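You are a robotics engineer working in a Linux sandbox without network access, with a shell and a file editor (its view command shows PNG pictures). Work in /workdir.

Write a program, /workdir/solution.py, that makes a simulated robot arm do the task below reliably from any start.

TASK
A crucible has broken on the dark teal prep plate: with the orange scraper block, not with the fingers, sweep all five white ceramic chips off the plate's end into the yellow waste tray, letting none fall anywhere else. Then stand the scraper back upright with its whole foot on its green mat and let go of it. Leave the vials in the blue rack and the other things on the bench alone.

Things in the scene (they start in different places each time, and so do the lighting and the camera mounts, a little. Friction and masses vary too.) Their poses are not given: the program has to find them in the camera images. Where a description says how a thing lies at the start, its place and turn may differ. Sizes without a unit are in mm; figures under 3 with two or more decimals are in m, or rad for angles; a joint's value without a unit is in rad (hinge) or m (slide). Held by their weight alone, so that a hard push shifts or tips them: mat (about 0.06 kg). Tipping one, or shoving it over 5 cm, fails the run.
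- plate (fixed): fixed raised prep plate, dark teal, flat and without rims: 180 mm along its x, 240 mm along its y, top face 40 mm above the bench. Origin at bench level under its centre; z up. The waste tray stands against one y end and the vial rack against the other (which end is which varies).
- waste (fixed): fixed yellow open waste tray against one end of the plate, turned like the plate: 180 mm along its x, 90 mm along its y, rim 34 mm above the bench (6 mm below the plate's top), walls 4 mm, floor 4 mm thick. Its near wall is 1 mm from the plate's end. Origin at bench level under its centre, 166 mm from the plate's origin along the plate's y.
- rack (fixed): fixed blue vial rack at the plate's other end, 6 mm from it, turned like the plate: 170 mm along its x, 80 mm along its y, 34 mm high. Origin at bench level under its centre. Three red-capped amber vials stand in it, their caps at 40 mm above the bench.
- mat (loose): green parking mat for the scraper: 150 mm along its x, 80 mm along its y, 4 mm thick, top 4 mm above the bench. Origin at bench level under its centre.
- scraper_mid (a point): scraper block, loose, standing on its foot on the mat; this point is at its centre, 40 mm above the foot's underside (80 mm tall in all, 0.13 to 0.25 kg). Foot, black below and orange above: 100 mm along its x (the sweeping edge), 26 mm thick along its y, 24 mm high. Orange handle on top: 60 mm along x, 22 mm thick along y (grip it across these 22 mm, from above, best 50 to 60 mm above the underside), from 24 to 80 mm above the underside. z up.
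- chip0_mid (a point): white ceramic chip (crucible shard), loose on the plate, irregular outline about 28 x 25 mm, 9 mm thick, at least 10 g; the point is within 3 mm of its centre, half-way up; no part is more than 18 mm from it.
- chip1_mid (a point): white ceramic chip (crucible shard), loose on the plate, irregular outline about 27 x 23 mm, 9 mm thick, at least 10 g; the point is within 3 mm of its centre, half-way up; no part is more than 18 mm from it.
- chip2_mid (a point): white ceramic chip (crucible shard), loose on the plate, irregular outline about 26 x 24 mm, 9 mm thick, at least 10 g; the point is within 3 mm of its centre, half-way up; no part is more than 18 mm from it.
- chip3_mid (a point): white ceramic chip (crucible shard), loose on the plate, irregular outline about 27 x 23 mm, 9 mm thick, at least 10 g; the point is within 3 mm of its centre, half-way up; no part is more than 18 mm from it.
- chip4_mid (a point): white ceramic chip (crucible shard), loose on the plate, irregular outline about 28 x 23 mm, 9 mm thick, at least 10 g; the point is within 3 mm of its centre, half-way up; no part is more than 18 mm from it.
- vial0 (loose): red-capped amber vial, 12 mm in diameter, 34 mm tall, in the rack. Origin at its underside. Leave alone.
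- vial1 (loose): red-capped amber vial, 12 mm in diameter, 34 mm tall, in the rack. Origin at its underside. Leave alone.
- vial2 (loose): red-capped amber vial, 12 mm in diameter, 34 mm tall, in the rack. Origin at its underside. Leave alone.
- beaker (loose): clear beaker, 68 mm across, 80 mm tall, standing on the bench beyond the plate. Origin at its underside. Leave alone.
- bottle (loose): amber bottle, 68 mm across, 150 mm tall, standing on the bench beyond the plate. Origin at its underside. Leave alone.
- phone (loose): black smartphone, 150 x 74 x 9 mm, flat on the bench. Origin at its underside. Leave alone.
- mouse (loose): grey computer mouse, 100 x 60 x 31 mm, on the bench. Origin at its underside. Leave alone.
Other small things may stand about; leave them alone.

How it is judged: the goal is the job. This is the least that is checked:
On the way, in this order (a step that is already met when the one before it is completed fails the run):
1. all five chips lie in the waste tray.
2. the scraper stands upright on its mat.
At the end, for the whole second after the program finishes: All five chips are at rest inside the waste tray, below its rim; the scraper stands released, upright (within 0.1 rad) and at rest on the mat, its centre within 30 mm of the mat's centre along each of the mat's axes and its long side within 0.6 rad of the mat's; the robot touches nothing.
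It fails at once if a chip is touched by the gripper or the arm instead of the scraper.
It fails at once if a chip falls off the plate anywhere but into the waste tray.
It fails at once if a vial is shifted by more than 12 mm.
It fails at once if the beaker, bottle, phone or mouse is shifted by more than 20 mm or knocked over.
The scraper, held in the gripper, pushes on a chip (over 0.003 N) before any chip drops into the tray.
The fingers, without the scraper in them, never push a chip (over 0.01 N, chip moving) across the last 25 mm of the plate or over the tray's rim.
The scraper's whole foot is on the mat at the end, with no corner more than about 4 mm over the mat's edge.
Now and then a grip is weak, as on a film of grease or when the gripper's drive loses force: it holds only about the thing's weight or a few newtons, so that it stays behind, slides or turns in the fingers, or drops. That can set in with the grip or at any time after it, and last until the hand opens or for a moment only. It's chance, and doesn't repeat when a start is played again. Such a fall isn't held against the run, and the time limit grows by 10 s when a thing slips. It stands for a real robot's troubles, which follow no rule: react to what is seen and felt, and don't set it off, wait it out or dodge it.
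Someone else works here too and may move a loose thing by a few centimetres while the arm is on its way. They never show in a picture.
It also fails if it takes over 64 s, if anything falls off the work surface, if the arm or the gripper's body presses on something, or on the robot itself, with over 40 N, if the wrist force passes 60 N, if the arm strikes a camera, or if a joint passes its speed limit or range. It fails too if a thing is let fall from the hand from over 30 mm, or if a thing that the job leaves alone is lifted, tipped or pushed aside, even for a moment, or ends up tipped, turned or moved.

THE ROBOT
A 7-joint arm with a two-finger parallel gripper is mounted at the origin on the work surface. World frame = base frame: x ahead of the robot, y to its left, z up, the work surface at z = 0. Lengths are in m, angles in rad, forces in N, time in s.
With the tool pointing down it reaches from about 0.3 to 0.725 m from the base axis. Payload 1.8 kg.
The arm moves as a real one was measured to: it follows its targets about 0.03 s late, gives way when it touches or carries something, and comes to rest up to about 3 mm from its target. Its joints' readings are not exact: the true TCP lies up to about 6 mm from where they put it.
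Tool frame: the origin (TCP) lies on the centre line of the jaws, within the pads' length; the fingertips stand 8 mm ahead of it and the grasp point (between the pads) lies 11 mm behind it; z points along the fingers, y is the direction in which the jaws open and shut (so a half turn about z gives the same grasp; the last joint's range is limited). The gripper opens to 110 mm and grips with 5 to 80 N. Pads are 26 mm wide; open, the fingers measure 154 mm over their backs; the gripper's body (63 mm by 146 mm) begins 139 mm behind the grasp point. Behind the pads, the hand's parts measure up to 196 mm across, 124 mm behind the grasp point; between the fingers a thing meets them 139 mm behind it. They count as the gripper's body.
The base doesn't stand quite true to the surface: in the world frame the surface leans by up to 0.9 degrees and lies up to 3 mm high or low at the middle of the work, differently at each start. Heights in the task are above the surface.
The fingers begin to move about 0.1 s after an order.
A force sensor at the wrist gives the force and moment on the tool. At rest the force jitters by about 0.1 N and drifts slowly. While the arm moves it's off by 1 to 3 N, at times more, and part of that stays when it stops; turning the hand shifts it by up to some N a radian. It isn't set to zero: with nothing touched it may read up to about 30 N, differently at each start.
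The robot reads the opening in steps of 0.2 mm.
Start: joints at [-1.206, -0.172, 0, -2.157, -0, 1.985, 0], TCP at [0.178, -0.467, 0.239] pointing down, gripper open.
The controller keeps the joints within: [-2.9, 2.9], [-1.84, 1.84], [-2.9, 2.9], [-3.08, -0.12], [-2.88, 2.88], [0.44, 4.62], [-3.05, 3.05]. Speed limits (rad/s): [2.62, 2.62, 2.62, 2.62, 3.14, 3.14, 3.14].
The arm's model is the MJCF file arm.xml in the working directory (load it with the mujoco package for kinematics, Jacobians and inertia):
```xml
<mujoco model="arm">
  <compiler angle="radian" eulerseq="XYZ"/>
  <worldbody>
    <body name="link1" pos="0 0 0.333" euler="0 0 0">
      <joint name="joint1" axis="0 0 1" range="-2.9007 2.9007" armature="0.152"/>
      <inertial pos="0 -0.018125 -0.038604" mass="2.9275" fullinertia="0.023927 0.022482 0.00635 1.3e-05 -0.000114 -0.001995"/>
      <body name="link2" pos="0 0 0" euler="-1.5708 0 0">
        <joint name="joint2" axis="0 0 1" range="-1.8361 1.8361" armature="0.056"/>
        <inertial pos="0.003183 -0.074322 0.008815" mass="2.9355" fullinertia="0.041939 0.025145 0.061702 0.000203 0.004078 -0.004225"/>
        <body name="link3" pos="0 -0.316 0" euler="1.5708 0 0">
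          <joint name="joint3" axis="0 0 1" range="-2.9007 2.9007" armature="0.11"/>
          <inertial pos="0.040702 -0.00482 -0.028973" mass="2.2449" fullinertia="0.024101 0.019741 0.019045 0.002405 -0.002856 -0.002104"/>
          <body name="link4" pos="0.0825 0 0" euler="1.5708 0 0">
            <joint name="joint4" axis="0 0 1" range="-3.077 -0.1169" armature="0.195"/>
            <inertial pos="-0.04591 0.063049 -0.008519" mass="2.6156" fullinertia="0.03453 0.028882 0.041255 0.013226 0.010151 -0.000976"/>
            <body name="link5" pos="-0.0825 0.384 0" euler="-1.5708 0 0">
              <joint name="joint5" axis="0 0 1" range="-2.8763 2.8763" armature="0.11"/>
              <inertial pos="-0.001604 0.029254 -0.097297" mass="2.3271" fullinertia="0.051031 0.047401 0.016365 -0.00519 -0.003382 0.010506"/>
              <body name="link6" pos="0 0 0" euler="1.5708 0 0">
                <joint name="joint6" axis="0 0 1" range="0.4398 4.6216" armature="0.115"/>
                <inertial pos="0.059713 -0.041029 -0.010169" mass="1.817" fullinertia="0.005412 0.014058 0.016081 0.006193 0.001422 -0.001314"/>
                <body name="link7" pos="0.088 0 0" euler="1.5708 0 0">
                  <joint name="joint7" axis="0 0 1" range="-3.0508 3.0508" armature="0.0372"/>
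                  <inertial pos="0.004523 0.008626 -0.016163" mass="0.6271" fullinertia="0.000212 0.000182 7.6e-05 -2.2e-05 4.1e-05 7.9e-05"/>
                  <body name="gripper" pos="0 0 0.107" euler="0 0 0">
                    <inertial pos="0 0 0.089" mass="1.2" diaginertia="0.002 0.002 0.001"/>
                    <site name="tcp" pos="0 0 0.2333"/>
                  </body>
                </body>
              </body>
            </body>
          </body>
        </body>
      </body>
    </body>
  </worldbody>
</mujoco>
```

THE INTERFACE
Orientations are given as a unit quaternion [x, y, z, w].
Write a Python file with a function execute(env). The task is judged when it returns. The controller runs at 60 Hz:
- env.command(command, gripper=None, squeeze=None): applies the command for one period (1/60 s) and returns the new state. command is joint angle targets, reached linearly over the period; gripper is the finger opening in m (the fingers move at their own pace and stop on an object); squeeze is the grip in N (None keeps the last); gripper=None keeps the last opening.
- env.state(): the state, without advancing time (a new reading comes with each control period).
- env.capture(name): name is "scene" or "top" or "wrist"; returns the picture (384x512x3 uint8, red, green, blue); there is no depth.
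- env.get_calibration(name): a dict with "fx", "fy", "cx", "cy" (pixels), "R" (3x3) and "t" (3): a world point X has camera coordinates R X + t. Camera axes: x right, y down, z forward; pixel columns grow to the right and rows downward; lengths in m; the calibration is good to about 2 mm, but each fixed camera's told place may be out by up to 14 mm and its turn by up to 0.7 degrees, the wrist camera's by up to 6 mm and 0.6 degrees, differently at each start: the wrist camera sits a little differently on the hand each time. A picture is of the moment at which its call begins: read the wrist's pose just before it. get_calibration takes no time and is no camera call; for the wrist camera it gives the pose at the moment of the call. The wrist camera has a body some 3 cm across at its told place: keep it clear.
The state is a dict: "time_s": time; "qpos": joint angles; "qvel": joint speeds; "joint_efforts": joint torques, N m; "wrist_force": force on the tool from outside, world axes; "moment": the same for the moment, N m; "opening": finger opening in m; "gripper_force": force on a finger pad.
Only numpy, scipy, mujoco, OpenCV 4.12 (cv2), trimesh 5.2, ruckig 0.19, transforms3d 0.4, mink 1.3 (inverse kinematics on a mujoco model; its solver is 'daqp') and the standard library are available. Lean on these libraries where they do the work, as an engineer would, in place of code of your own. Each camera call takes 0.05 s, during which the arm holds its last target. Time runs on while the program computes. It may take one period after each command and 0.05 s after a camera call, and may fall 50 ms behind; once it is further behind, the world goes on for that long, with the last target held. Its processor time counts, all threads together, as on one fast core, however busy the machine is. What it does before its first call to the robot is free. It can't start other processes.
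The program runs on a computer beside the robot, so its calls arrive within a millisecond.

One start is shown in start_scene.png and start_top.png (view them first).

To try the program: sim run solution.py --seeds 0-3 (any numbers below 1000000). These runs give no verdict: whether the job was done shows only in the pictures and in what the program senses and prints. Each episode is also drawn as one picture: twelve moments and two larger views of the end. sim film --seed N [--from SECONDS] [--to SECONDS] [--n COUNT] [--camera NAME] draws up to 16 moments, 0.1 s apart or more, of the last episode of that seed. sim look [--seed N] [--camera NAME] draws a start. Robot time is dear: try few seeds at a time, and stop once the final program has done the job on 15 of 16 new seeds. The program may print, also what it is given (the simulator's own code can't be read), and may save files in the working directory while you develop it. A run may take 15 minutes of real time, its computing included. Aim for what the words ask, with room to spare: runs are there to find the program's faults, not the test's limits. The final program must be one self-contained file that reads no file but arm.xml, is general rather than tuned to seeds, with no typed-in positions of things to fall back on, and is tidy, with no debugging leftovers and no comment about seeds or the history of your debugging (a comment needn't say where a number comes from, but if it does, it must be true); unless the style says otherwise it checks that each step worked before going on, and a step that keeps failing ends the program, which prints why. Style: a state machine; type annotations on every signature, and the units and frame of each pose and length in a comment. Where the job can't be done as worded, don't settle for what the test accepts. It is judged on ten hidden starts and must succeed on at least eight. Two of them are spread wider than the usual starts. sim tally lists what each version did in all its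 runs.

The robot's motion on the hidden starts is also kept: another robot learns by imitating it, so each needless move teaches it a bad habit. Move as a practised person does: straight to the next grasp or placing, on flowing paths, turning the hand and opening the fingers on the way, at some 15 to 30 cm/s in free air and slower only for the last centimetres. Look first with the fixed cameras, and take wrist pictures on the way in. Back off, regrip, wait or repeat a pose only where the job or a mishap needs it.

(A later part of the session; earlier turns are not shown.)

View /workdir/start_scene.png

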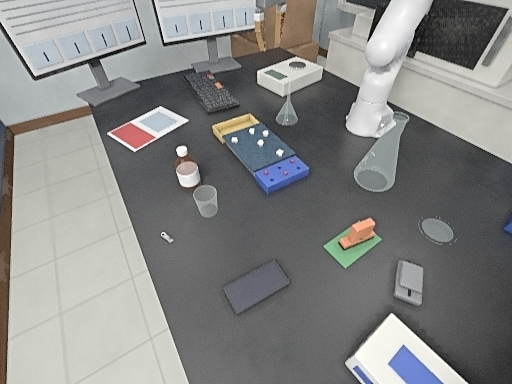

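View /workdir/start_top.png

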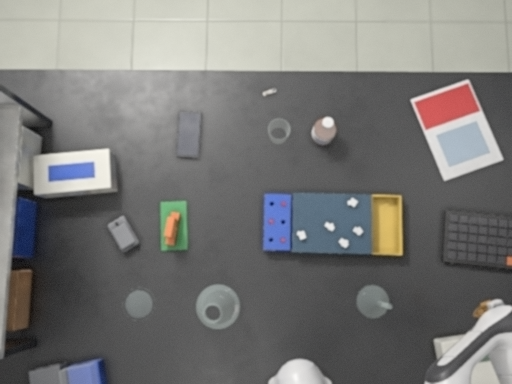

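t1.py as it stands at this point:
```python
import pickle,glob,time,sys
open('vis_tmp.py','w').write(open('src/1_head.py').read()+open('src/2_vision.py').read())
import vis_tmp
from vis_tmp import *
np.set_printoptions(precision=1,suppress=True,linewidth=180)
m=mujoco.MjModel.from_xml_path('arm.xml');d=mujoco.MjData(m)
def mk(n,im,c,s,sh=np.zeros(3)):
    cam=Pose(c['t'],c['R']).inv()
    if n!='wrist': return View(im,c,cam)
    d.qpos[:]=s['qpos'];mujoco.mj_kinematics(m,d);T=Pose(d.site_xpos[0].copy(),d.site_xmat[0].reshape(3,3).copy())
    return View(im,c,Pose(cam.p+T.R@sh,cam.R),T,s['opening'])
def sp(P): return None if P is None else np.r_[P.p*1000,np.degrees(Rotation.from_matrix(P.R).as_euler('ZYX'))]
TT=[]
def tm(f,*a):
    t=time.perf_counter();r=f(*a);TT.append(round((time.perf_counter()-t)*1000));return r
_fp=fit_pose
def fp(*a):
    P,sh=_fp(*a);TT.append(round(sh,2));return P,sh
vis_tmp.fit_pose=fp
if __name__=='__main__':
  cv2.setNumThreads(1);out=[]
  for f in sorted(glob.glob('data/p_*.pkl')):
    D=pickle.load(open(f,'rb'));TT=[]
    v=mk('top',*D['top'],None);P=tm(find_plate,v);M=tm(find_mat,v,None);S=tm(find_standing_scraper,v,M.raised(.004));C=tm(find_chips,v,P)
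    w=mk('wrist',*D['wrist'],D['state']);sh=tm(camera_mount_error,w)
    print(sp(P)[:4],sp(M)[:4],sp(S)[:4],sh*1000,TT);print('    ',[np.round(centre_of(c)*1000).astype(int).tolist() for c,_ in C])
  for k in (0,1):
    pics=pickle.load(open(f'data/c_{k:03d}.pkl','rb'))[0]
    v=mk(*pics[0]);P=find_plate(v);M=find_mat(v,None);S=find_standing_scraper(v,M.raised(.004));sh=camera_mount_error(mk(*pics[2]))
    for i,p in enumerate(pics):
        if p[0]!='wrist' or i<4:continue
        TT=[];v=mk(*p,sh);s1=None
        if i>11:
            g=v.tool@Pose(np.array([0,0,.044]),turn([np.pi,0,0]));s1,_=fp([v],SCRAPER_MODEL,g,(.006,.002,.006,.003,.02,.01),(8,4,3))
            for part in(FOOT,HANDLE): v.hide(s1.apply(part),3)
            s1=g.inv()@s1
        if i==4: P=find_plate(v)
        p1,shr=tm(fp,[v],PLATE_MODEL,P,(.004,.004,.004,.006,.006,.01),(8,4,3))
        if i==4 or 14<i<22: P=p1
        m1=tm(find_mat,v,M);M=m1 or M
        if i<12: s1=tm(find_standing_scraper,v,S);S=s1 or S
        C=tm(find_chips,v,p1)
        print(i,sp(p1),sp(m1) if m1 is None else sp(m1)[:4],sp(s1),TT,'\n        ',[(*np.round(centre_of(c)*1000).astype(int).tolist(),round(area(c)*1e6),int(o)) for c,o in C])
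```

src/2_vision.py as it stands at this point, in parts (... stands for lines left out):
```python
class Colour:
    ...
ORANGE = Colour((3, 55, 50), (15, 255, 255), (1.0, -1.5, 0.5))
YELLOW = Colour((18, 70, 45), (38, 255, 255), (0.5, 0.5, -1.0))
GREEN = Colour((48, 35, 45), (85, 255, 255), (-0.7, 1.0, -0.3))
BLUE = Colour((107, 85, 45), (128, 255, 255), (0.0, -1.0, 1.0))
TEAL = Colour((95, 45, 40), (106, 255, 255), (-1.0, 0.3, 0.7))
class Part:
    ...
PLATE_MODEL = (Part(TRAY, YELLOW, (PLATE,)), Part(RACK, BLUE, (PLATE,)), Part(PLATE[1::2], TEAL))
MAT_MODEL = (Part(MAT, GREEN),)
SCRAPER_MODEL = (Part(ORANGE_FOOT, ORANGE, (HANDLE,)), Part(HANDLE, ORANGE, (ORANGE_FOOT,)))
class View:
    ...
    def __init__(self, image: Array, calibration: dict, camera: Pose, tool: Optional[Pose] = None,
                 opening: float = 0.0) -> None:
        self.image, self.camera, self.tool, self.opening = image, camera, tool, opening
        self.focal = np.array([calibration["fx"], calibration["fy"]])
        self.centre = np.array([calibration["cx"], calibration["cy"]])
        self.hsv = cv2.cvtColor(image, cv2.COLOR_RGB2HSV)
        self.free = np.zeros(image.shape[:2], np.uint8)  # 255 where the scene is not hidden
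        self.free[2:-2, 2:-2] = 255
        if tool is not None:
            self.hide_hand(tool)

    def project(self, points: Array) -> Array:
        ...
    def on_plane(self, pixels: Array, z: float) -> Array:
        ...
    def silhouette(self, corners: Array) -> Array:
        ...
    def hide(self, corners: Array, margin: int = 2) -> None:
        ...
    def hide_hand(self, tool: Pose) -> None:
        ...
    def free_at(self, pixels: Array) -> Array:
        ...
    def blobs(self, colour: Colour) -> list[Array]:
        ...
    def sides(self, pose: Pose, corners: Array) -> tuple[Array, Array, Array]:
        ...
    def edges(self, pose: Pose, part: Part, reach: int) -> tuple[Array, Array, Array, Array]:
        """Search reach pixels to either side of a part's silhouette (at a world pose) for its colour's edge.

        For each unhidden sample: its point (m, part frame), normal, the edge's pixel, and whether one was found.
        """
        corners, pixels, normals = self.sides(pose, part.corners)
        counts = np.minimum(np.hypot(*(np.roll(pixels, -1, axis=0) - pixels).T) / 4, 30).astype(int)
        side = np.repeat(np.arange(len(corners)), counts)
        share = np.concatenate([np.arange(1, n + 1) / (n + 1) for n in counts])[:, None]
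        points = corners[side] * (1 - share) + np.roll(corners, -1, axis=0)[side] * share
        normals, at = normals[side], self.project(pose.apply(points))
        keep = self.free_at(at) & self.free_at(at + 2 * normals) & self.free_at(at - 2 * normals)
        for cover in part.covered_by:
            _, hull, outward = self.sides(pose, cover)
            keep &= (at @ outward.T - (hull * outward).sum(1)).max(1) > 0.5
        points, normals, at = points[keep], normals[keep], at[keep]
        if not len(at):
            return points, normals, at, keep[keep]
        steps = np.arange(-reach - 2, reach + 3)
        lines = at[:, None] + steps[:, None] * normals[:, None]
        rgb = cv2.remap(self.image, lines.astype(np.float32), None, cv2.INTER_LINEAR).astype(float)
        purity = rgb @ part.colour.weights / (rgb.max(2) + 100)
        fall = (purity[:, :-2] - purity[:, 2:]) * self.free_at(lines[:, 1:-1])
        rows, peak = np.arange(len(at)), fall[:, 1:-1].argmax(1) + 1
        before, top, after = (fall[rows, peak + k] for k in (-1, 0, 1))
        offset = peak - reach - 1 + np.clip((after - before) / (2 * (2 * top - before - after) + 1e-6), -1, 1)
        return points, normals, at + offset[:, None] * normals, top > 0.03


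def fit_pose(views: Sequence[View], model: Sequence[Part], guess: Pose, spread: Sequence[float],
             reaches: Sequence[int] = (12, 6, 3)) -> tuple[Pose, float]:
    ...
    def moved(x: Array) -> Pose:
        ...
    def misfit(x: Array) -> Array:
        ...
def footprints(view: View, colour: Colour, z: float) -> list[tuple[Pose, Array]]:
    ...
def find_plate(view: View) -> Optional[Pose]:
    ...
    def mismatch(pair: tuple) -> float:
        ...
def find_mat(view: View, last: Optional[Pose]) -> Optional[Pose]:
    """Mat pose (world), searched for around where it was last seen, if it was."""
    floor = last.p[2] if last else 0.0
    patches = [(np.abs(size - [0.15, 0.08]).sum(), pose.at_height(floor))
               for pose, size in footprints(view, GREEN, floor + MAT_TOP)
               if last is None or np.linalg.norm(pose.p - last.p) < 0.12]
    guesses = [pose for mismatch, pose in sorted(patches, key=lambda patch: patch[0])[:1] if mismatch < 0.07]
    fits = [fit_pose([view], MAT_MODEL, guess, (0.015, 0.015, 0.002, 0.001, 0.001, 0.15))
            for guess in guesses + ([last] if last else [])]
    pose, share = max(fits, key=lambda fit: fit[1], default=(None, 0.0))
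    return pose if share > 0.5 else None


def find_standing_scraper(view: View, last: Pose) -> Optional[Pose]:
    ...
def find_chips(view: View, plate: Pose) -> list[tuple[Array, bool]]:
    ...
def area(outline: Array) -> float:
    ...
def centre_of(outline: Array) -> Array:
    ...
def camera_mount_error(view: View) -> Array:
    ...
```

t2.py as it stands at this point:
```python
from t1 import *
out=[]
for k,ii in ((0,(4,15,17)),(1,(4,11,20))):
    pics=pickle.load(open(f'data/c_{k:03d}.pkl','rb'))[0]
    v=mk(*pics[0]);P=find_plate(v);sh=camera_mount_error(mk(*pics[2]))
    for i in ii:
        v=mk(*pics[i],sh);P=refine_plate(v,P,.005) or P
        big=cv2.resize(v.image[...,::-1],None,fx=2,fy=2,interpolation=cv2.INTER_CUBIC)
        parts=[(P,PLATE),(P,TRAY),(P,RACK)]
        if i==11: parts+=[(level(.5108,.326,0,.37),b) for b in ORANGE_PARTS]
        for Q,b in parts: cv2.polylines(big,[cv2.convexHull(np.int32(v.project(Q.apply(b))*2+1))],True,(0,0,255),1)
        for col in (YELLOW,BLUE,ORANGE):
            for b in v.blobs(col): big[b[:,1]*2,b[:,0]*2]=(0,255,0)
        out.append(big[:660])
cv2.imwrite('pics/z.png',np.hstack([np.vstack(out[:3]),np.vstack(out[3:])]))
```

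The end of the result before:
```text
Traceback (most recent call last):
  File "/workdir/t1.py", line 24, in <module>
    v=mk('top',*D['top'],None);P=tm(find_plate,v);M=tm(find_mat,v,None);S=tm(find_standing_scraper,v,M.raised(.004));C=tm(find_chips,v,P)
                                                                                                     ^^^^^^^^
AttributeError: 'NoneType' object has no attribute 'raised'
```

```bash
cd /workdir; cat > t3.py <<'E'
from t1 import *
import t1
D=pickle.load(open('data/p_000.pkl','rb'));v=mk('top',*D['top'],None)
print(sp(find_plate(v)),t1.TT,[(sp(a),b*1000) for a,b in footprints(v,GREEN,.004)]);find_mat(v,None);print(t1.TT)
g=footprints(v,GREEN,.004)[0][0].at_height(0)
p,n,e,f=v.edges(g,MAT_MODEL[0],6);print(((e-v.project(g.apply(p)))*n).sum(1),f)
E
python t3.py
```

```text
[ 579.6 -102.1    0.4   15.5   -0.    -0. ] [0.54] [(array([403.9, 417.8,   4. , 166.6,   0. ,   0. ]), array([163.3,  95. ]))]
[0.54, 0.19]
[1.4 1.6 1.6 1.3 1.6 1.7 1.6 1.4 1.5 1.2 1.5 1.  1.8 1.9 1.7 1.6 1.8 1.8 1.7 1.7 1.9 1.9 1.9 2.1 2.1 2.  2.1 2.  2.  1.9 1.7 1.8 1.7 1.7 1.6 1.5] [ True  True  True  True  True  True  True  True  True  True  True  True  True  True  True  True  True  True  True  True  True  True  True  True  True  True  True  True  True
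  True  True  True  True  True  True  True]
```

```bash
cd /workdir; python - <<'E'
s=open('src/2_vision.py').read()
s=s.replace("        self.hsv = cv2","        self.bloom = 1.2 if tool is None else 0.0  # pixels by which blur makes a bright thing look larger\n        self.hsv = cv2")
s=s.replace("at + offset[:, None] * normals, top","at + (offset[:, None] - self.bloom) * normals, top")
open('src/2_vision.py','w').write(s)
E
python t1.py
```

```text
[579.7 -99.8   0.2  15.4] [403.7 418.7   0.1 166.5] [418.4 414.1   4.1 168.1] [1.9 3.7 1.9] [0.77, 10, 1.0, 3, 1, 2, 38]
     [[-64, -30], [9, 85], [-8, -66], [57, 63], [43, -32]]
[ 600.  -201.     0.1  -14.1] [448.6 291.9   0.1 164.2] [436.3 294.7   4.1 164.2] [ 3.8 -1.1 -0.1] [0.74, 10, 1.0, 3, 1, 2, 29]
     [[-63, -58], [-52, 10], [-1, -36], [18, 43], [59, -88]]
[607.5 -78.3   0.1   3. ] [515.4 350.8   0.1 161.4] [516.9 345.9   4.1 165.9] [-0.7  0.   2.9] [0.73, 12, 1.0, 5, 1, 3, 37]
     [[-43, 90], [-43, -43], [-4, 28], [32, 92], [63, -9]]
[ 538.8 -104.7    0.1  -17. ] [472.5 400.6   0.1   7.2] [475.2 395.1   4.1  15. ] [ 2.6 -1.5  2.3] [0.81, 8, 1.0, 4, 1, 2, 26]
     [[-26, -59], [-20, 5], [-28, 62], [29, 52], [69, -67]]
[512.  -87.    0.1 -14.9] [517.3 332.5   0.1 173. ] [506.6 343.5   4.1   1.6] [-1.8 -0.4 -4.6] [0.76, 7, 0.94, 3, 1, 2, 26]
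     [[-49, -34], [-17, -86], [-54, 72], [20, -4], [29, 75]]
[594.5  17.2   0.2 171.9] [517.3 332.4   0.1  14.6] [507.9 316.6   4.1  23.3] [-5.6 -1.1  0.4] [0.79, 7, 1.0, 3, 1, 2, 25]
     [[52, 88], [1, -54], [-60, 80], [-55, 4], [-61, -52]]
[605.8   9.9   0.3 176. ] [389.3 341.9   0.1 165.7] [389.6 343.8   4.1 164.3] [ 0.1 -2.3  5.9] [0.69, 7, 1.0, 3, 1, 2, 25]
     [[61, 77], [67, -76], [51, -7], [-22, 91], [-26, -21]]
[639.5 -51.    0.1  -8.9] [591.3 346.    0.1   5.7] [587.7 347.2   4.1 178.7] [0.  1.1 3. ] [0.76, 7, 1.0, 3, 1, 2, 26]
     [[-35, 94], [10, -81], [0, 3], [57, -22], [59, 95]]
[ 475.3 -157.7    0.1  -12.5] [370.2 343.8   0.  172.8] [374.4 330.    4.    1.3] [ 2.6  3.4 -2.9] [0.72, 8, 1.0, 4, 1, 2, 26]
     [[-63, -34], [-55, 41], [28, -94], [11, -6], [66, -21]]
[ 527.1  -61.4    0.1 -170.8] [593.2 326.5   0.1  16.8] [578.1 315.5   4.1  17.6] [-1.5 -3.   3.4] [0.78, 8, 1.0, 3, 1, 2, 26]
     [[58, -18], [17, -72], [41, 65], [-36, 16], [-56, -39]]
[ 542.1 -118.2    0.3 -170.2] [379.8 287.1   0.1   3.8] [376.8 283.4   4.1  14.5] [0.8 1.5 2.2] [0.7, 9, 1.0, 3, 1, 3, 26]
     [[42, -88], [19, -5], [9, 86], [-58, -85], [-48, 48]]
[ 587.3 -128.3    0.2  163.9] [441.7 359.6   0.1  15. ] [451.9 353.2   4.1  16.2] [ 4.1 -2.6 -2.2] [0.78, 7, 1.0, 3, 1, 2, 28]
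     [[64, 61], [39, -93], [16, -37], [-16, 53], [-40, -78]]
4 [530.4 -84.2  11.7 -13.8   0.    0.2] [518.7 345.2   0.3 174.2] None [0.58, 0.68, 7, 1.0, 3, 0.0, 1, 2] 
         [(-54, 70, 474, 1), (-48, -36, 452, 1), (-16, -87, 533, 1), (21, -4, 510, 1), (31, 74, 492, 1)]
5 [530.  -80.2  12.5 -13.8   0.1   0.4] [529.2 340.3   0.8 174.6] None [0.82, 6, 0.51, 0.51, 6, 0.56, 0.53, 9, 2] 
         [(-48, -33, 469, 1), (-53, 72, 488, 1), (-15, -81, 583, 1), (21, -1, 533, 1), (31, 76, 500, 1)]
6 [531.  -77.4   8.2 -13.6   0.1   0.2] [528.8 337.9   1.3 174.7] [518.9 349.6   4.7   2.1  -0.   -0. ] [0.97, 6, 0.55, 0.55, 7, 1.0, 1.0, 9, 2] 
         [(-54, 71, 512, 1), (30, 77, 553, 1)]
7 [530.7 -76.1   6.9 -13.7  -0.    0.2] None [518.3 348.7   5.3   2.1  -0.   -0. ] [0.94, 5, 0.44, 0.46, 6, 1.0, 1.0, 9, 2] 
         [(-61, 83, 79, 0)]
8 [530.1 -76.2   7.8 -13.7   0.    0.2] None [518.4 348.2   5.7   2.    0.    0. ] [0.83, 5, 0.47, 0.44, 7, 1.0, 1.0, 8, 2] 
         []
9 [530.5 -77.7   6.7 -13.6   0.1   0.1] [528.2 338.3   5.3 174.4] [519.4 347.5   5.2   1.9  -0.    0.1] [0.96, 5, 0.81, 0.78, 7, 1.0, 1.0, 9, 0] 
         []
10 [530.5 -77.7   6.8 -13.6   0.1   0.1] [528.  338.2   8.8 174.5] [519.3 347.4   4.9   1.8  -0.    0. ] [1.0, 5, 1.0, 1.0, 6, 1.0, 1.0, 8, 0] 
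         []
11 [531.6 -78.4   7.1 -13.8   0.    0.1] [528.9 337.6   9.3 174.5] [519.  346.4   5.5   1.6  -0.    0.1] [0.9, 5, 0.92, 0.91, 7, 0.97, 0.97, 10, 0] 
         []
12 [531.9 -78.5   7.  -13.8   0.    0.1] [528.8 337.4   9.9 174.7] [-7.8  0.4  3.5  0.1 -0.2  0. ] [0.97, 0.9, 5, 0.18, 1.0, 6, 0] 
         []
13 [531.5 -77.8   7.2 -13.7   0.1   0.1] [529.  337.8  10.8 174.7] [-7.9  0.5  3.2  0.1 -0.2  0. ] [0.97, 0.93, 5, 0.51, 1.0, 6, 0] 
         []
14 [530.6 -76.1   7.9 -13.7   0.    0.2] [528.7 337.9  11.2 175.1] [-8.3  0.3  2.2  0.  -0.2  0. ] [0.97, 0.85, 5, 0.53, 0.93, 6, 2] 
         []
15 [530.7 -82.4   9.8 -13.9   0.    0.4] [528.5 333.8  13.6 174.3] [-9.9  0.6 -0.8  0.1 -0.  -0. ] [0.97, 0.8, 6, 1.0, 1.0, 7, 3] 
         [(-48, -35, 478, 1), (-53, 71, 495, 1), (-15, -82, 582, 1), (21, -2, 534, 1), (31, 76, 507, 1)]
16 [530.  -87.2   8.  -13.7   0.1   0.4] None [-7.   0.7  4.4  0.  -0.3 -0. ] [0.93, 0.71, 7, 0.0, 1, 2] 
         [(-54, 72, 506, 1), (20, -3, 519, 1), (31, 76, 524, 1)]
17 [529.8 -87.9   7.6 -13.6   0.2   0.5] None [-6.9  0.5  4.2  0.1 -0.3  0. ] [0.93, 0.75, 7, 0.0, 1, 2] 
         [(-55, 72, 487, 1), (-44, -32, 214, 0), (-16, -80, 285, 0), (21, -3, 528, 1), (31, 77, 507, 1)]
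18 [529.4 -88.2   7.3 -13.6   0.2   0.5] None [-6.9  0.7  5.   0.  -0.3 -0. ] [0.97, 0.78, 6, 0.0, 1, 2] 
         [(-54, 72, 516, 1), (-11, -83, 166, 0), (20, -3, 535, 1), (32, 76, 503, 1)]
19 [529.3 -87.6   8.8 -13.7   0.2   0.4] None [-6.7  0.6  5.1  0.  -0.3 -0. ] [0.93, 0.77, 5, 0.0, 1, 2] 
         [(-53, 70, 507, 1), (-8, -85, 129, 0), (21, -5, 528, 1), (32, 72, 539, 0)]
20 [530.9 -84.8   7.4 -14.    0.1   0.6] [528.2 330.2  13.5 174.2] [-6.9 -0.3  5.1  0.  -0.3  0. ] [0.9, 0.89, 6, 1.0, 3, 2] 
         [(44, 94, 473, 1)]
21 [531.1 -83.8   9.3 -14.    0.1   0.6] [529.7 331.9  13.9 173. ] [-7.8 -0.   2.7  0.  -0.2  0. ] [0.87, 0.84, 6, 0.97, 0.97, 6, 2] 
         [(43, 93, 479, 1)]
24 [530.6 -76.9   6.  -13.9   0.1   0.6] [528.8 338.4  14.7 174.3] [-7.8  0.3  2.9  0.  -0.3  0. ] [0.97, 0.81, 6, 0.62, 1.0, 6, 2] 
         []
25 [530.4 -76.3   6.  -13.8   0.1   0.6] [528.7 338.4  15.2 175.1] [-7.8  0.2  3.   0.  -0.3  0. ] [0.97, 0.85, 6, 0.56, 1.0, 6, 2] 
         []
26 [531.2 -77.9   5.5 -13.8   0.2   0.5] [528.9 337.8  14.4 174.6] [-7.4  0.4  4.   0.1 -0.3  0. ] [0.93, 0.9, 5, 0.47, 1.0, 6, 0] 
         []
4 [602.3  24.6   3.2 172.7   0.    0.2] [522.  340.5   0.4  15.8] [514.7 325.2   4.7  22.2  -0.   -0. ] [0.96, 0.98, 7, 0.43, 0.68, 6, 0.38, 0.61, 9, 2] 
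         [(50, 91, 506, 1), (0, -50, 463, 1), (-55, 7, 488, 1), (-59, 82, 515, 1), (-61, -49, 491, 1)]
5 [600.6  25.7  -0.6 172.5   0.1  -0.1] [520.9 338.9   0.9  15.6] [513.6 325.5   5.3  22.4  -0.   -0. ] [0.63, 7, 0.58, 0.59, 7, 0.84, 0.86, 9, 2] 
         [(51, 88, 541, 1), (0, -51, 494, 1), (-60, 79, 580, 1), (-55, 4, 571, 1), (-61, -52, 538, 1)]
6 [598.5  25.7   1.2 172.4   0.    0.1] [519.7 339.8   1.9  14.8] [512.7 326.2   5.   22.8  -0.    0. ] [0.64, 6, 0.51, 0.5, 6, 1.0, 1.0, 9, 2] 
         [(50, 82, 598, 1), (0, -55, 518, 1), (-55, 0, 598, 1), (-60, -56, 590, 1)]
7 [598.3  26.5   2.4 172.8   0.    0.2] [518.5 339.6   3.7  14.9] [512.2 326.6   4.8  22.8  -0.    0. ] [0.73, 5, 0.51, 0.47, 6, 1.0, 1.0, 9, 2] 
         [(55, 70, 165, 0), (0, -56, 514, 1), (-60, -57, 594, 1)]
8 [598.9  25.9   0.6 172.8   0.    0.3] [518.5 338.7   6.2  15.3] [512.2 326.3   4.3  22.7  -0.    0.1] [0.81, 5, 0.87, 0.86, 6, 1.0, 1.0, 8, 2] 
         [(1, -56, 518, 1), (-57, -62, 221, 0)]
9 [598.6  24.7   0.8 172.6   0.1   0.3] [519.1 338.    7.7  15.3] [512.5 325.7   2.8  22.5   0.    0.2] [0.73, 5, 1.0, 1.0, 6, 0.97, 0.98, 8, 2] 
         []
10 [598.6  24.7   0.8 172.7   0.1   0.3] [519.1 337.9   8.4  15.2] [512.2 325.5   1.7  22.8   0.    0.1] [0.72, 5, 1.0, 1.0, 6, 0.98, 0.98, 9, 3] 
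         []
11 [598.   23.9   1.9 172.8   0.    0.3] [519.2 337.8   7.5  14.9] [511.4 324.6   2.5  22.1  -0.    0.2] [0.84, 7, 0.88, 0.88, 9, 0.9, 0.92, 13, 3] 
         []
12 [599.   23.2   0.6 172.8   0.    0.3] [519.5 336.9   8.2  14.5] [-3.2 -0.7  1.  -0.  -0.1  0. ] [0.48, 0.78, 7, 0.46, 1.0, 9, 3] 
         []
13 [599.1  23.8   1.1 172.8   0.    0.3] [519.7 337.4   9.1  14.5] [-3.2 -0.6  1.1 -0.  -0.1  0. ] [0.41, 0.76, 9, 0.49, 1.0, 9, 2] 
         []
14 [598.9  26.3  -0.1 172.7   0.    0.3] [519.6 338.8   9.9  14.3] [-3.  -0.2 -0.5 -0.  -0.1  0. ] [0.44, 0.87, 9, 0.63, 1.0, 9, 3] 
         [(0, -56, 519, 1)]
15 [600.1  25.7  -1.4 172.3   0.    0.1] [521.3 335.5  10.6  14.5] [-1.2 -0.6  0.5 -0.  -0.1  0. ] [0.25, 0.71, 9, 0.64, 1.0, 9, 3] 
         [(50, 84, 606, 1), (0, -52, 465, 1), (-55, 4, 458, 1), (-61, -54, 530, 1)]
16 [601.6  26.   -3.7 172.3  -0.    0.2] [522.6 333.1  10.6  14.7] [-2.5 -0.5  0.5 -0.  -0.1  0. ] [0.38, 0.84, 9, 0.69, 5, 3] 
         [(51, 91, 561, 1), (2, -50, 436, 1), (-55, 7, 470, 1), (-60, 82, 545, 1), (-61, -50, 503, 1)]
17 [601.8  26.   -3.3 172.4  -0.1   0.3] [522.8 332.8  10.7  14.9] [-2.9 -0.4  0.9 -0.  -0.1  0. ] [0.41, 0.9, 9, 0.61, 5, 3] 
         [(51, 90, 572, 1), (1, -50, 463, 1), (-55, 7, 482, 1), (-60, 82, 532, 1), (-60, -49, 506, 1)]
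18 [601.4  25.4  -4.2 172.3  -0.1   0.3] [523.1 331.3  10.7  15. ] [-0.1 -0.9  0.7 -0.  -0.   0. ] [0.35, 0.89, 10, 0.87, 5, 3] 
         [(51, 90, 591, 1), (1, -49, 448, 1), (-55, 8, 496, 1), (-60, 83, 490, 1), (-61, -50, 519, 1)]
19 [601.1  25.2  -4.6 172.3  -0.1   0.3] [523.  330.7  10.6  14.8] [ 0.1 -1.2  0.3 -0.  -0.   0. ] [0.3, 0.89, 9, 0.97, 5, 3] 
         [(50, 89, 600, 1), (1, -49, 460, 0), (-56, 8, 480, 1), (-60, 83, 493, 1), (-61, -50, 511, 1)]
20 [602.7  19.3  -2.7 172.6  -0.1   0.3] None [-3.1 -0.2  0.8  0.  -0.1  0. ] [0.44, 0.98, 8, 0.0, 1, 3] 
         [(-59, 81, 528, 1), (-61, -54, 520, 0)]
21 [602.7  20.    0.9 172.8  -0.1   0.2] None [-3.3 -0.1  1.   0.  -0.2  0. ] [0.44, 0.73, 9, 0.0, 1, 3] 
         [(-60, 82, 515, 1)]
24 [599.1  25.2   0.4 172.8  -0.1   0.2] [519.9 337.9  10.9  14.4] [-2.7 -1.   0.4 -0.  -0.1  0. ] [0.45, 0.79, 9, 0.96, 1.0, 9, 2] 
         [(-60, -56, 598, 0)]
25 [598.9  25.5  -1.4 172.7  -0.1   0.3] [519.7 338.6  11.8  14.4] [-3.  -0.3 -0.6 -0.  -0.1  0. ] [0.38, 0.77, 9, 0.62, 1.0, 9, 3] 
         []
26 [599.   23.5   0.6 172.8  -0.1   0.2] [519.6 337.   11.5  14.6] [-3.3 -0.7  1.  -0.1 -0.1  0. ] [0.38, 0.79, 8, 0.49, 1.0, 9, 3] 
         []
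```

```bash
cd /workdir; cat > t2.py <<'E'
from t1 import *
out=[]
for k,ii in ((0,(10,12,17)),(1,(10,12,18))):
    pics=pickle.load(open(f'data/c_{k:03d}.pkl','rb'))[0]
    v=mk(*pics[0]);M=find_mat(v,None);S=find_standing_scraper(v,M.raised(.004));sh=camera_mount_error(mk(*pics[2]))
    for i in ii:
        v=mk(*pics[i],sh)
        big=cv2.resize(v.image[...,::-1],None,fx=4,fy=4,interpolation=cv2.INTER_NEAREST)
        if i==10:
            g=footprints(v,GREEN,.004)[0][0].at_height(0.002)
            L=[(find_standing_scraper(v,S),SCRAPER_MODEL),(fit_pose([v],MAT_MODEL,g,(.01,.01,.0001,.001,.001,.1))[0],MAT_MODEL)]
            r=130;print(v.image[r,205:235].T)
        else:
            g=v.tool@Pose(np.array([0,0,.044]),turn([np.pi,0,0]));L=[(fp([v],SCRAPER_MODEL,g,(.006,.002,.006,.003,.02,.01),(8,4,3))[0],SCRAPER_MODEL)]
        for Q,mod in L:
          for part in mod:
            cv2.polylines(big,[cv2.convexHull(np.int32(v.project(Q.apply(part.corners))*4+2))],True,(255,0,0),1)
            p,n,e,f=v.edges(Q,part,3)
            for a,ok in zip(e,f): cv2.circle(big,np.int32(a*4+2),2,(0,0,255) if ok else (0,0,0),-1)
        out.append(big[340:1240,720:1320])
cv2.imwrite('pics/z.png',np.vstack([np.hstack(out[:3]),np.hstack(out[3:])]))
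E
python t2.py
```

View /workdir/pics/z.png

```text
[[107 103 102 104 101 100 103  97  95  96  90  83  73  66  83 103 104 101  95  97  95  93  95  96  91  90  91  95  91  88]
 [106 102 101 103 100  99 102  95  94  95  90  85  79  79 105 136 144 147 143 145 143 140 141 139 132 127 126 127 121 117]
 [106 102 101 102 100  98 101  95  93  94  89  82  72  66  85 107 109 107 102 103 101  99 101  99  92  89  87  89  84  80]]
[[147 148 147 146 146 147 146 146 147 146 141 141 141 139 138 138 140 139 139 137 135 136 130 129 132 132 132 126 119 122]
 [213 213 213 212 212 213 212 212 212 211 207 207 206 204 204 204 206 205 205 203 201 202 195 193 196 195 195 189 182 184]
 [156 157 156 155 155 156 155 155 156 155 150 150 150 148 147 148 149 148 148 146 145 145 139 137 141 140 140 134 127 130]]
```

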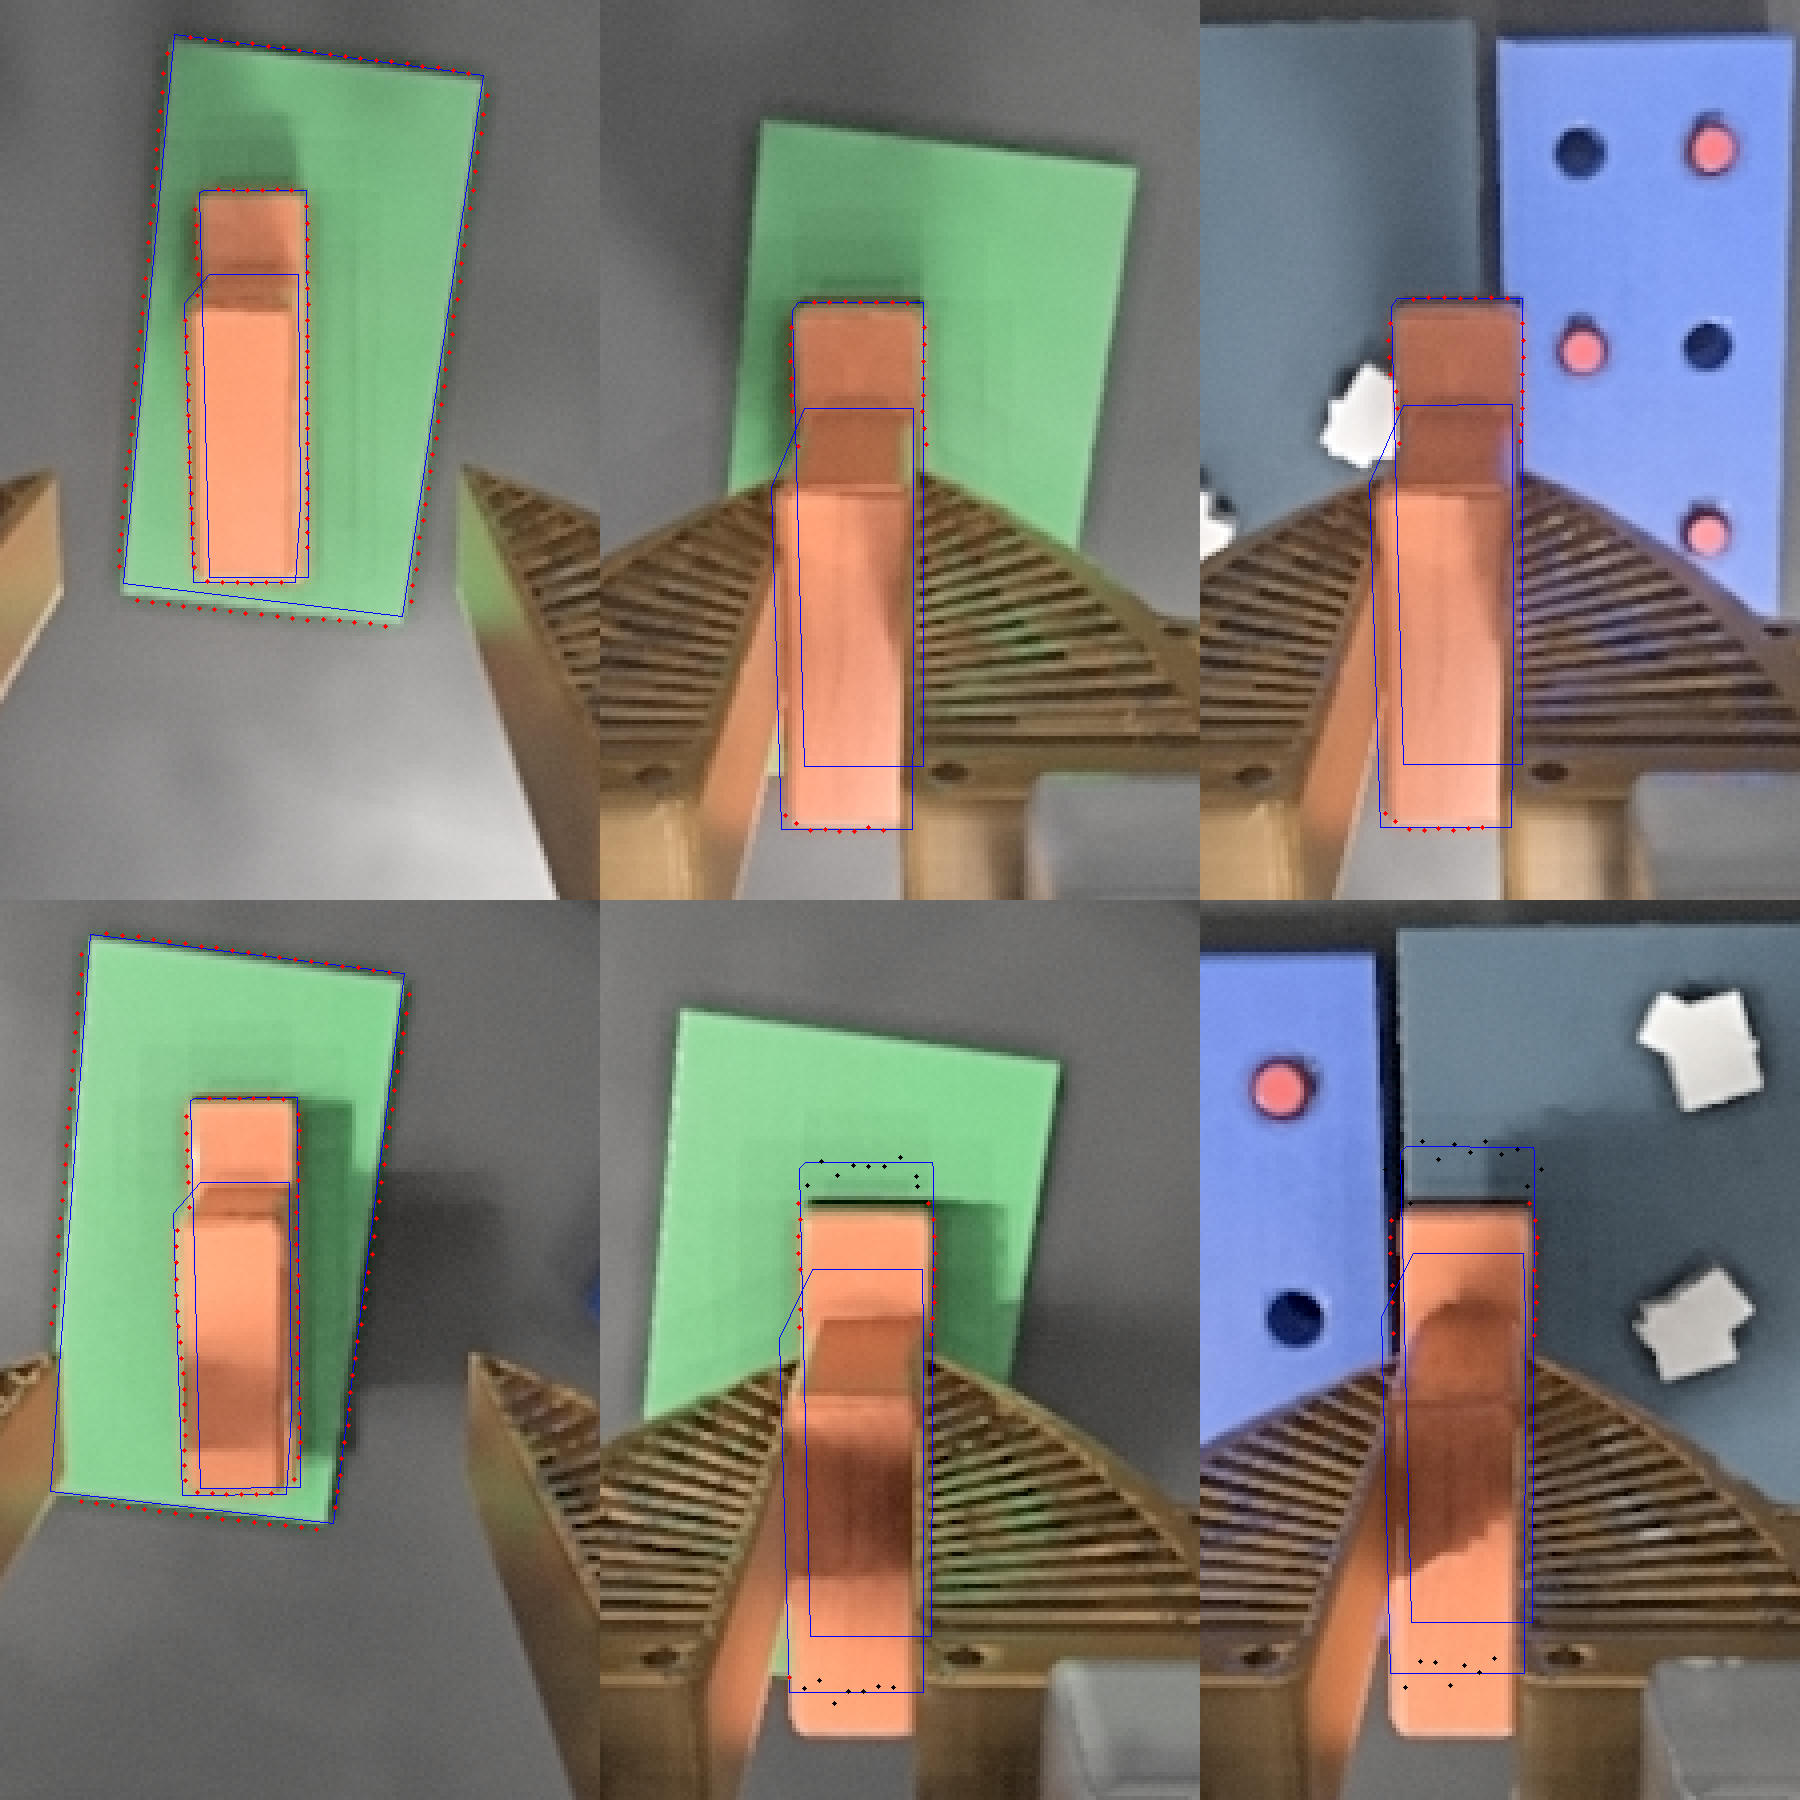

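```bash
cd /workdir; python - <<'E'
s=open('src/2_vision.py').read()
s=s.replace("purity = rgb @ part.colour.weights / (rgb.max(2) + 100)","chroma = rgb @ part.colour.weights").replace("purity","chroma").replace("top > 0.03","top > 6")
s=s.replace("1.2 if tool is None else 0.0","0.8 if tool is None else 0.3")
s=s.replace("(0.015, 0.015, 0.002, 0.001, 0.001, 0.15)","(0.015, 0.015, 0.001, 0.001, 0.001, 0.15)")
open('src/2_vision.py','w').write(s)
E
sed -i 's/(.006,.002,.006,.003,.02,.01),(8,4,3)/(.006,.002,.006,.003,.02,.01),(16,6,3)/' t1.py; python t1.py | grep -v '^   '
```

```text
[579.4 -99.9  -0.4  15.4] [404.5 418.8  -0.  166.5] [418.4 414.2   4.  168.1] [1.9 3.7 1.9] [0.88, 10, 1.0, 3, 1, 3, 33]
[ 601.5 -197.8   -0.2  -14.5] [448.  292.3  -0.  163.9] [436.3 294.8   4.  164.2] [ 3.8 -1.1 -0.1] [0.87, 7, 1.0, 3, 1, 2, 25]
[608.6 -74.5  -0.1   2.8] [516.  350.8  -0.  161.2] [516.9 345.9   4.  165.9] [-0.7  0.   2.9] [0.88, 7, 1.0, 3, 1, 3, 26]
[ 540.2 -101.2   -0.1  -17.2] [472.4 400.6  -0.    7.4] [475.2 395.1   4.   15. ] [ 2.6 -1.5  2.3] [0.88, 7, 1.0, 3, 1, 3, 27]
[512.2 -87.2  -0.4 -15. ] [517.4 333.8  -0.  173.5] [506.6 343.5   4.    1.6] [-1.8 -0.4 -4.6] [0.87, 7, 0.94, 3, 1, 2, 34]
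[594.8  18.3  -0.4 172. ] [517.2 331.8  -0.   14.8] [507.9 316.7   4.   23.3] [-5.6 -1.1  0.4] [0.89, 12, 1.0, 4, 1, 3, 41]
[605.5   9.9  -0.1 176.1] [389.7 342.3  -0.  165.9] [389.6 343.8   4.  164.3] [ 0.1 -2.3  5.9] [0.89, 12, 1.0, 7, 1, 3, 37]
[640.7 -47.8  -0.2  -9.4] [591.8 346.4  -0.    5.8] [587.7 347.3   4.  178.7] [0.  1.1 3. ] [0.84, 7, 1.0, 4, 1, 2, 35]
[ 475.3 -156.    -0.3  -12.4] [370.4 342.9  -0.  172.6] [374.4 330.    4.    1.3] [ 2.6  3.4 -2.9] [0.87, 10, 1.0, 4, 1, 2, 37]
[ 527.4  -61.5   -0.2 -170.7] [592.9 326.2  -0.   16.8] [578.1 315.5   4.   17.6] [-1.5 -3.   3.4] [0.89, 10, 1.0, 4, 1, 2, 36]
[ 541.6 -118.1   -0.2 -170.4] [380.1 287.1  -0.    4.3] [376.8 283.4   4.   14.5] [0.8 1.5 2.2] [0.89, 10, 1.0, 4, 1, 2, 35]
[ 587.6 -127.5   -0.2  164.1] [443.  359.9  -0.   15. ] [451.9 353.2   4.   16.2] [ 4.1 -2.6 -2.2] [0.89, 9, 1.0, 4, 1, 2, 35]
4 [529.8 -83.7   6.2 -13.8   0.    0.2] [518.8 348.2   0.1 174.2] None [0.87, 0.87, 10, 1.0, 5, 0.0, 1, 3] 
5 [530.1 -81.5   3.4 -13.8   0.    0.3] [526.6 343.1   0.2 174.2] [518.4 350.6   4.5   2.4   0.   -0. ] [0.85, 13, 0.81, 0.81, 10, 0.67, 0.63, 13, 4] 
6 [530.3 -81.4   0.9 -13.7   0.    0.1] [526.7 340.4   0.4 174.6] [518.3 349.2   4.1   1.9  -0.    0. ] [0.96, 9, 0.81, 0.81, 9, 1.0, 1.0, 13, 3] 
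7 [529.9 -81.3   0.6 -13.7  -0.    0.1] [526.  339.7   0.7 174.7] [517.9 348.9   3.9   1.7  -0.    0.1] [0.79, 8, 1.0, 1.0, 8, 1.0, 1.0, 13, 2] 
8 [530.  -82.    1.4 -13.7   0.    0.1] [526.3 339.3   1.  174.6] [517.9 348.4   3.5   1.8   0.    0.1] [0.88, 8, 1.0, 1.0, 9, 1.0, 1.0, 12, 2] 
9 [530.8 -81.9   3.2 -13.6   0.1   0.1] [526.9 338.6   1.6 174.5] [518.7 347.8   2.2   1.8   0.    0.1] [1.0, 7, 1.0, 1.0, 9, 1.0, 0.98, 9, 0] 
10 [530.7 -81.9   3.3 -13.7   0.1   0.1] [526.8 338.4   2.  174.6] [518.4 347.7   1.3   1.8  -0.    0.1] [1.0, 5, 1.0, 1.0, 6, 0.98, 0.98, 8, 0] 
11 [531.1 -82.1   4.4 -13.8   0.    0.2] [527.3 337.4   2.5 174.5] [517.4 346.6   1.5   1.7  -0.    0.1] [1.0, 5, 0.91, 0.91, 6, 0.97, 0.97, 9, 0] 
12 [531.2 -82.1   4.4 -13.8   0.    0.2] [527.5 337.5   2.6 174.5] [-8.6  0.5  1.   0.1 -0.1  0. ] [0.97, 1.0, 4, 0.2, 1.0, 5, 0] 
13 [531.4 -81.7   4.2 -13.7   0.1   0.2] [527.4 337.9   2.6 174.7] [-8.4  0.4  1.2  0.1 -0.2  0. ] [0.97, 1.0, 6, 0.51, 1.0, 8, 0] 
14 [530.1 -82.    1.8 -13.7   0.    0.1] [526.7 338.9   2.6 174.7] [-8.6  0.2  0.8  0.  -0.2  0. ] [1.0, 0.89, 7, 0.56, 1.0, 8, 2] 
15 [530.3 -83.    3.5 -13.9   0.    0.3] [527.  341.6   2.8 174.2] [-9.7  0.5 -0.8  0.1 -0.   0. ] [1.0, 0.88, 8, 1.0, 1.0, 8, 3] 
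16 [529.2 -85.9   6.4 -13.9   0.1   0.4] None [-8.7  0.5  0.9  0.1 -0.2  0. ] [0.97, 0.76, 8, 0.0, 1, 3] 
17 [529.1 -85.9   6.3 -13.8   0.1   0.3] None [-8.5  0.4  1.1  0.1 -0.2  0. ] [0.97, 0.99, 8, 0.0, 1, 3] 
18 [529.1 -86.7   6.4 -13.8   0.1   0.2] None [-8.4  0.5  1.3  0.  -0.2  0. ] [0.97, 0.95, 7, 0.0, 1, 3] 
19 [529.  -86.9   5.9 -13.8   0.1   0.2] None [-8.6  0.5  1.4  0.  -0.2  0. ] [0.97, 0.92, 7, 0.0, 1, 3] 
20 [530.1 -84.6   4.1 -13.9   0.1   0.3] [527.1 342.5   2.8 174. ] [-8.9  0.2  0.4  0.  -0.1  0. ] [0.97, 0.91, 7, 1.0, 4, 2] 
21 [530.1 -83.7   4.1 -13.9   0.    0.4] [527.  342.5   2.8 174. ] [-8.9  0.3  0.4  0.1 -0.2  0. ] [0.97, 0.8, 5, 1.0, 1.0, 5, 2] 
24 [529.9 -82.3   0.7 -13.8   0.    0.3] [526.9 339.    2.8 174.5] [-7.4  0.4  2.4  0.  -0.3  0. ] [0.97, 0.83, 8, 0.66, 1.0, 9, 2] 
25 [529.9 -82.1   1.1 -13.7   0.1   0.3] [526.7 338.9   2.8 174.6] [-7.3  0.1  2.3  0.  -0.3  0. ] [0.97, 0.9, 6, 0.56, 1.0, 5, 2] 
26 [530.9 -82.4   2.8 -13.8   0.1   0.3] [527.5 337.8   2.9 174.5] [-8.1  0.5  1.7  0.1 -0.2  0. ] [0.97, 1.0, 4, 0.51, 1.0, 6, 0] 
4 [601.5  24.4  -2.4 172.7   0.   -0.2] [519.9 341.    0.   16. ] [512.9 327.9   4.3  19.   -0.    0. ] [0.87, 0.87, 6, 0.57, 0.86, 6, 0.46, 0.93, 8, 2] 
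5 [600.2  23.9  -5.6 172.6   0.1  -0.7] [518.7 340.2   0.1  15.3] [513.7 325.4   4.3  22.3  -0.   -0. ] [1.0, 7, 0.82, 0.84, 7, 0.86, 0.82, 11, 3] 
6 [598.9  22.6  -6.2 172.6   0.1  -0.4] [517.9 339.6   0.1  15. ] [512.3 326.5   3.4  22.9  -0.    0.1] [0.83, 8, 1.0, 1.0, 8, 0.98, 0.98, 11, 3] 
7 [598.6  23.3  -4.7 172.7   0.   -0.2] [517.2 339.4   0.1  15. ] [511.8 326.9   2.6  22.6  -0.    0.1] [0.84, 7, 1.0, 1.0, 8, 1.0, 1.0, 12, 3] 
8 [599.   22.9  -4.9 172.8   0.   -0.2] [517.4 339.    0.2  14.9] [511.5 326.4   1.5  22.6  -0.    0.1] [0.77, 7, 1.0, 1.0, 8, 1.0, 1.0, 12, 3] 
9 [598.9  22.2  -4.1 172.7   0.1  -0.2] [517.8 338.4   0.3  14.9] [511.8 325.8   0.1  22.7   0.    0.1] [0.73, 7, 1.0, 1.0, 7, 0.98, 0.98, 9, 2] 
10 [598.9  22.   -4.4 172.7   0.1  -0.2] [517.7 338.3   0.3  14.9] [511.5 325.7  -1.   22.9  -0.    0.1] [0.73, 7, 1.0, 1.0, 8, 0.98, 0.98, 12, 3] 
11 [598.3  21.8  -2.5 172.7   0.1  -0.3] [517.7 337.8   0.2  14.8] [509.6 324.3  -2.3  22.5  -0.    0.2] [0.84, 7, 0.91, 0.91, 8, 0.97, 0.96, 12, 3] 
12 [598.9  21.2  -3.5 172.8   0.1  -0.2] [518.2 336.9   0.2  14.6] [-13.4  -0.4  -2.3   0.1  -0.    0. ] [1.0, 0.79, 6, 0.48, 1.0, 7, 2] 
13 [599.   21.7  -3.5 172.8   0.   -0.2] [518.2 337.2   0.2  14.6] [-13.2  -0.4  -2.1   0.1  -0.    0. ] [1.0, 0.78, 6, 0.49, 1.0, 7, 2] 
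14 [598.9  22.8  -4.8 172.8   0.   -0.2] [517.8 338.2   0.2  14.7] [-13.1  -0.3  -2.3   0.1  -0.    0. ] [0.97, 0.76, 5, 0.65, 1.0, 5, 2] 
15 [599.4  23.3  -6.5 172.5   0.1  -0.4] [518.4 338.7   0.2  14.7] [-13.1  -0.4  -2.3   0.1  -0.    0. ] [1.0, 0.88, 8, 0.65, 1.0, 5, 2] 
16 [600.4  24.3  -5.6 172.6   0.1  -0.5] [519.5 340.1   0.3  14.6] [-12.7  -0.2  -1.6   0.1  -0.1   0. ] [1.0, 0.96, 5, 1.0, 3, 2] 
17 [600.5  24.4  -5.2 172.6   0.1  -0.6] [519.9 339.7   0.3  14.9] [-12.8  -0.3  -1.7   0.1  -0.1   0. ] [1.0, 0.9, 5, 1.0, 3, 2] 
18 [600.3  23.7  -5.1 172.6   0.2  -0.7] [519.9 338.5   0.4  15.5] [-12.7  -0.4  -1.3   0.1  -0.1   0. ] [1.0, 0.89, 5, 1.0, 3, 2] 
19 [600.1  23.4  -5.2 172.6   0.2  -0.8] [519.5 338.3   0.5  15.2] [-13.3  -0.3  -2.2   0.1  -0.    0. ] [1.0, 0.9, 5, 1.0, 3, 2] 
20 [602.   20.3  -4.3 172.6   0.2  -0.8] None [-12.8  -0.3  -2.3   0.1  -0.    0. ] [0.97, 0.98, 5, 0.0, 1, 2] 
21 [601.9  21.3  -2.8 172.7   0.1  -0.9] None [-12.9  -0.3  -2.3   0.1  -0.1   0. ] [1.0, 0.74, 5, 0.0, 1, 2] 
24 [599.2  23.   -6.  172.8   0.1  -0.8] [518.2 338.    0.5  14.6] [-10.3  -0.6   1.2   0.1  -0.3   0. ] [0.87, 0.77, 5, 1.0, 1.0, 7, 2] 
25 [598.9  23.   -6.1 172.8   0.2  -0.8] [517.8 338.1   0.5  14.6] [-10.3  -0.6   1.4   0.1  -0.3   0. ] [0.9, 0.76, 5, 0.65, 1.0, 5, 2] 
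26 [599.   21.7  -5.2 172.8   0.2  -0.8] [518.2 337.2   0.5  14.5] [-12.6  -0.5  -1.6   0.1  -0.1   0. ] [0.9, 0.79, 5, 0.49, 1.0, 7, 3]
```

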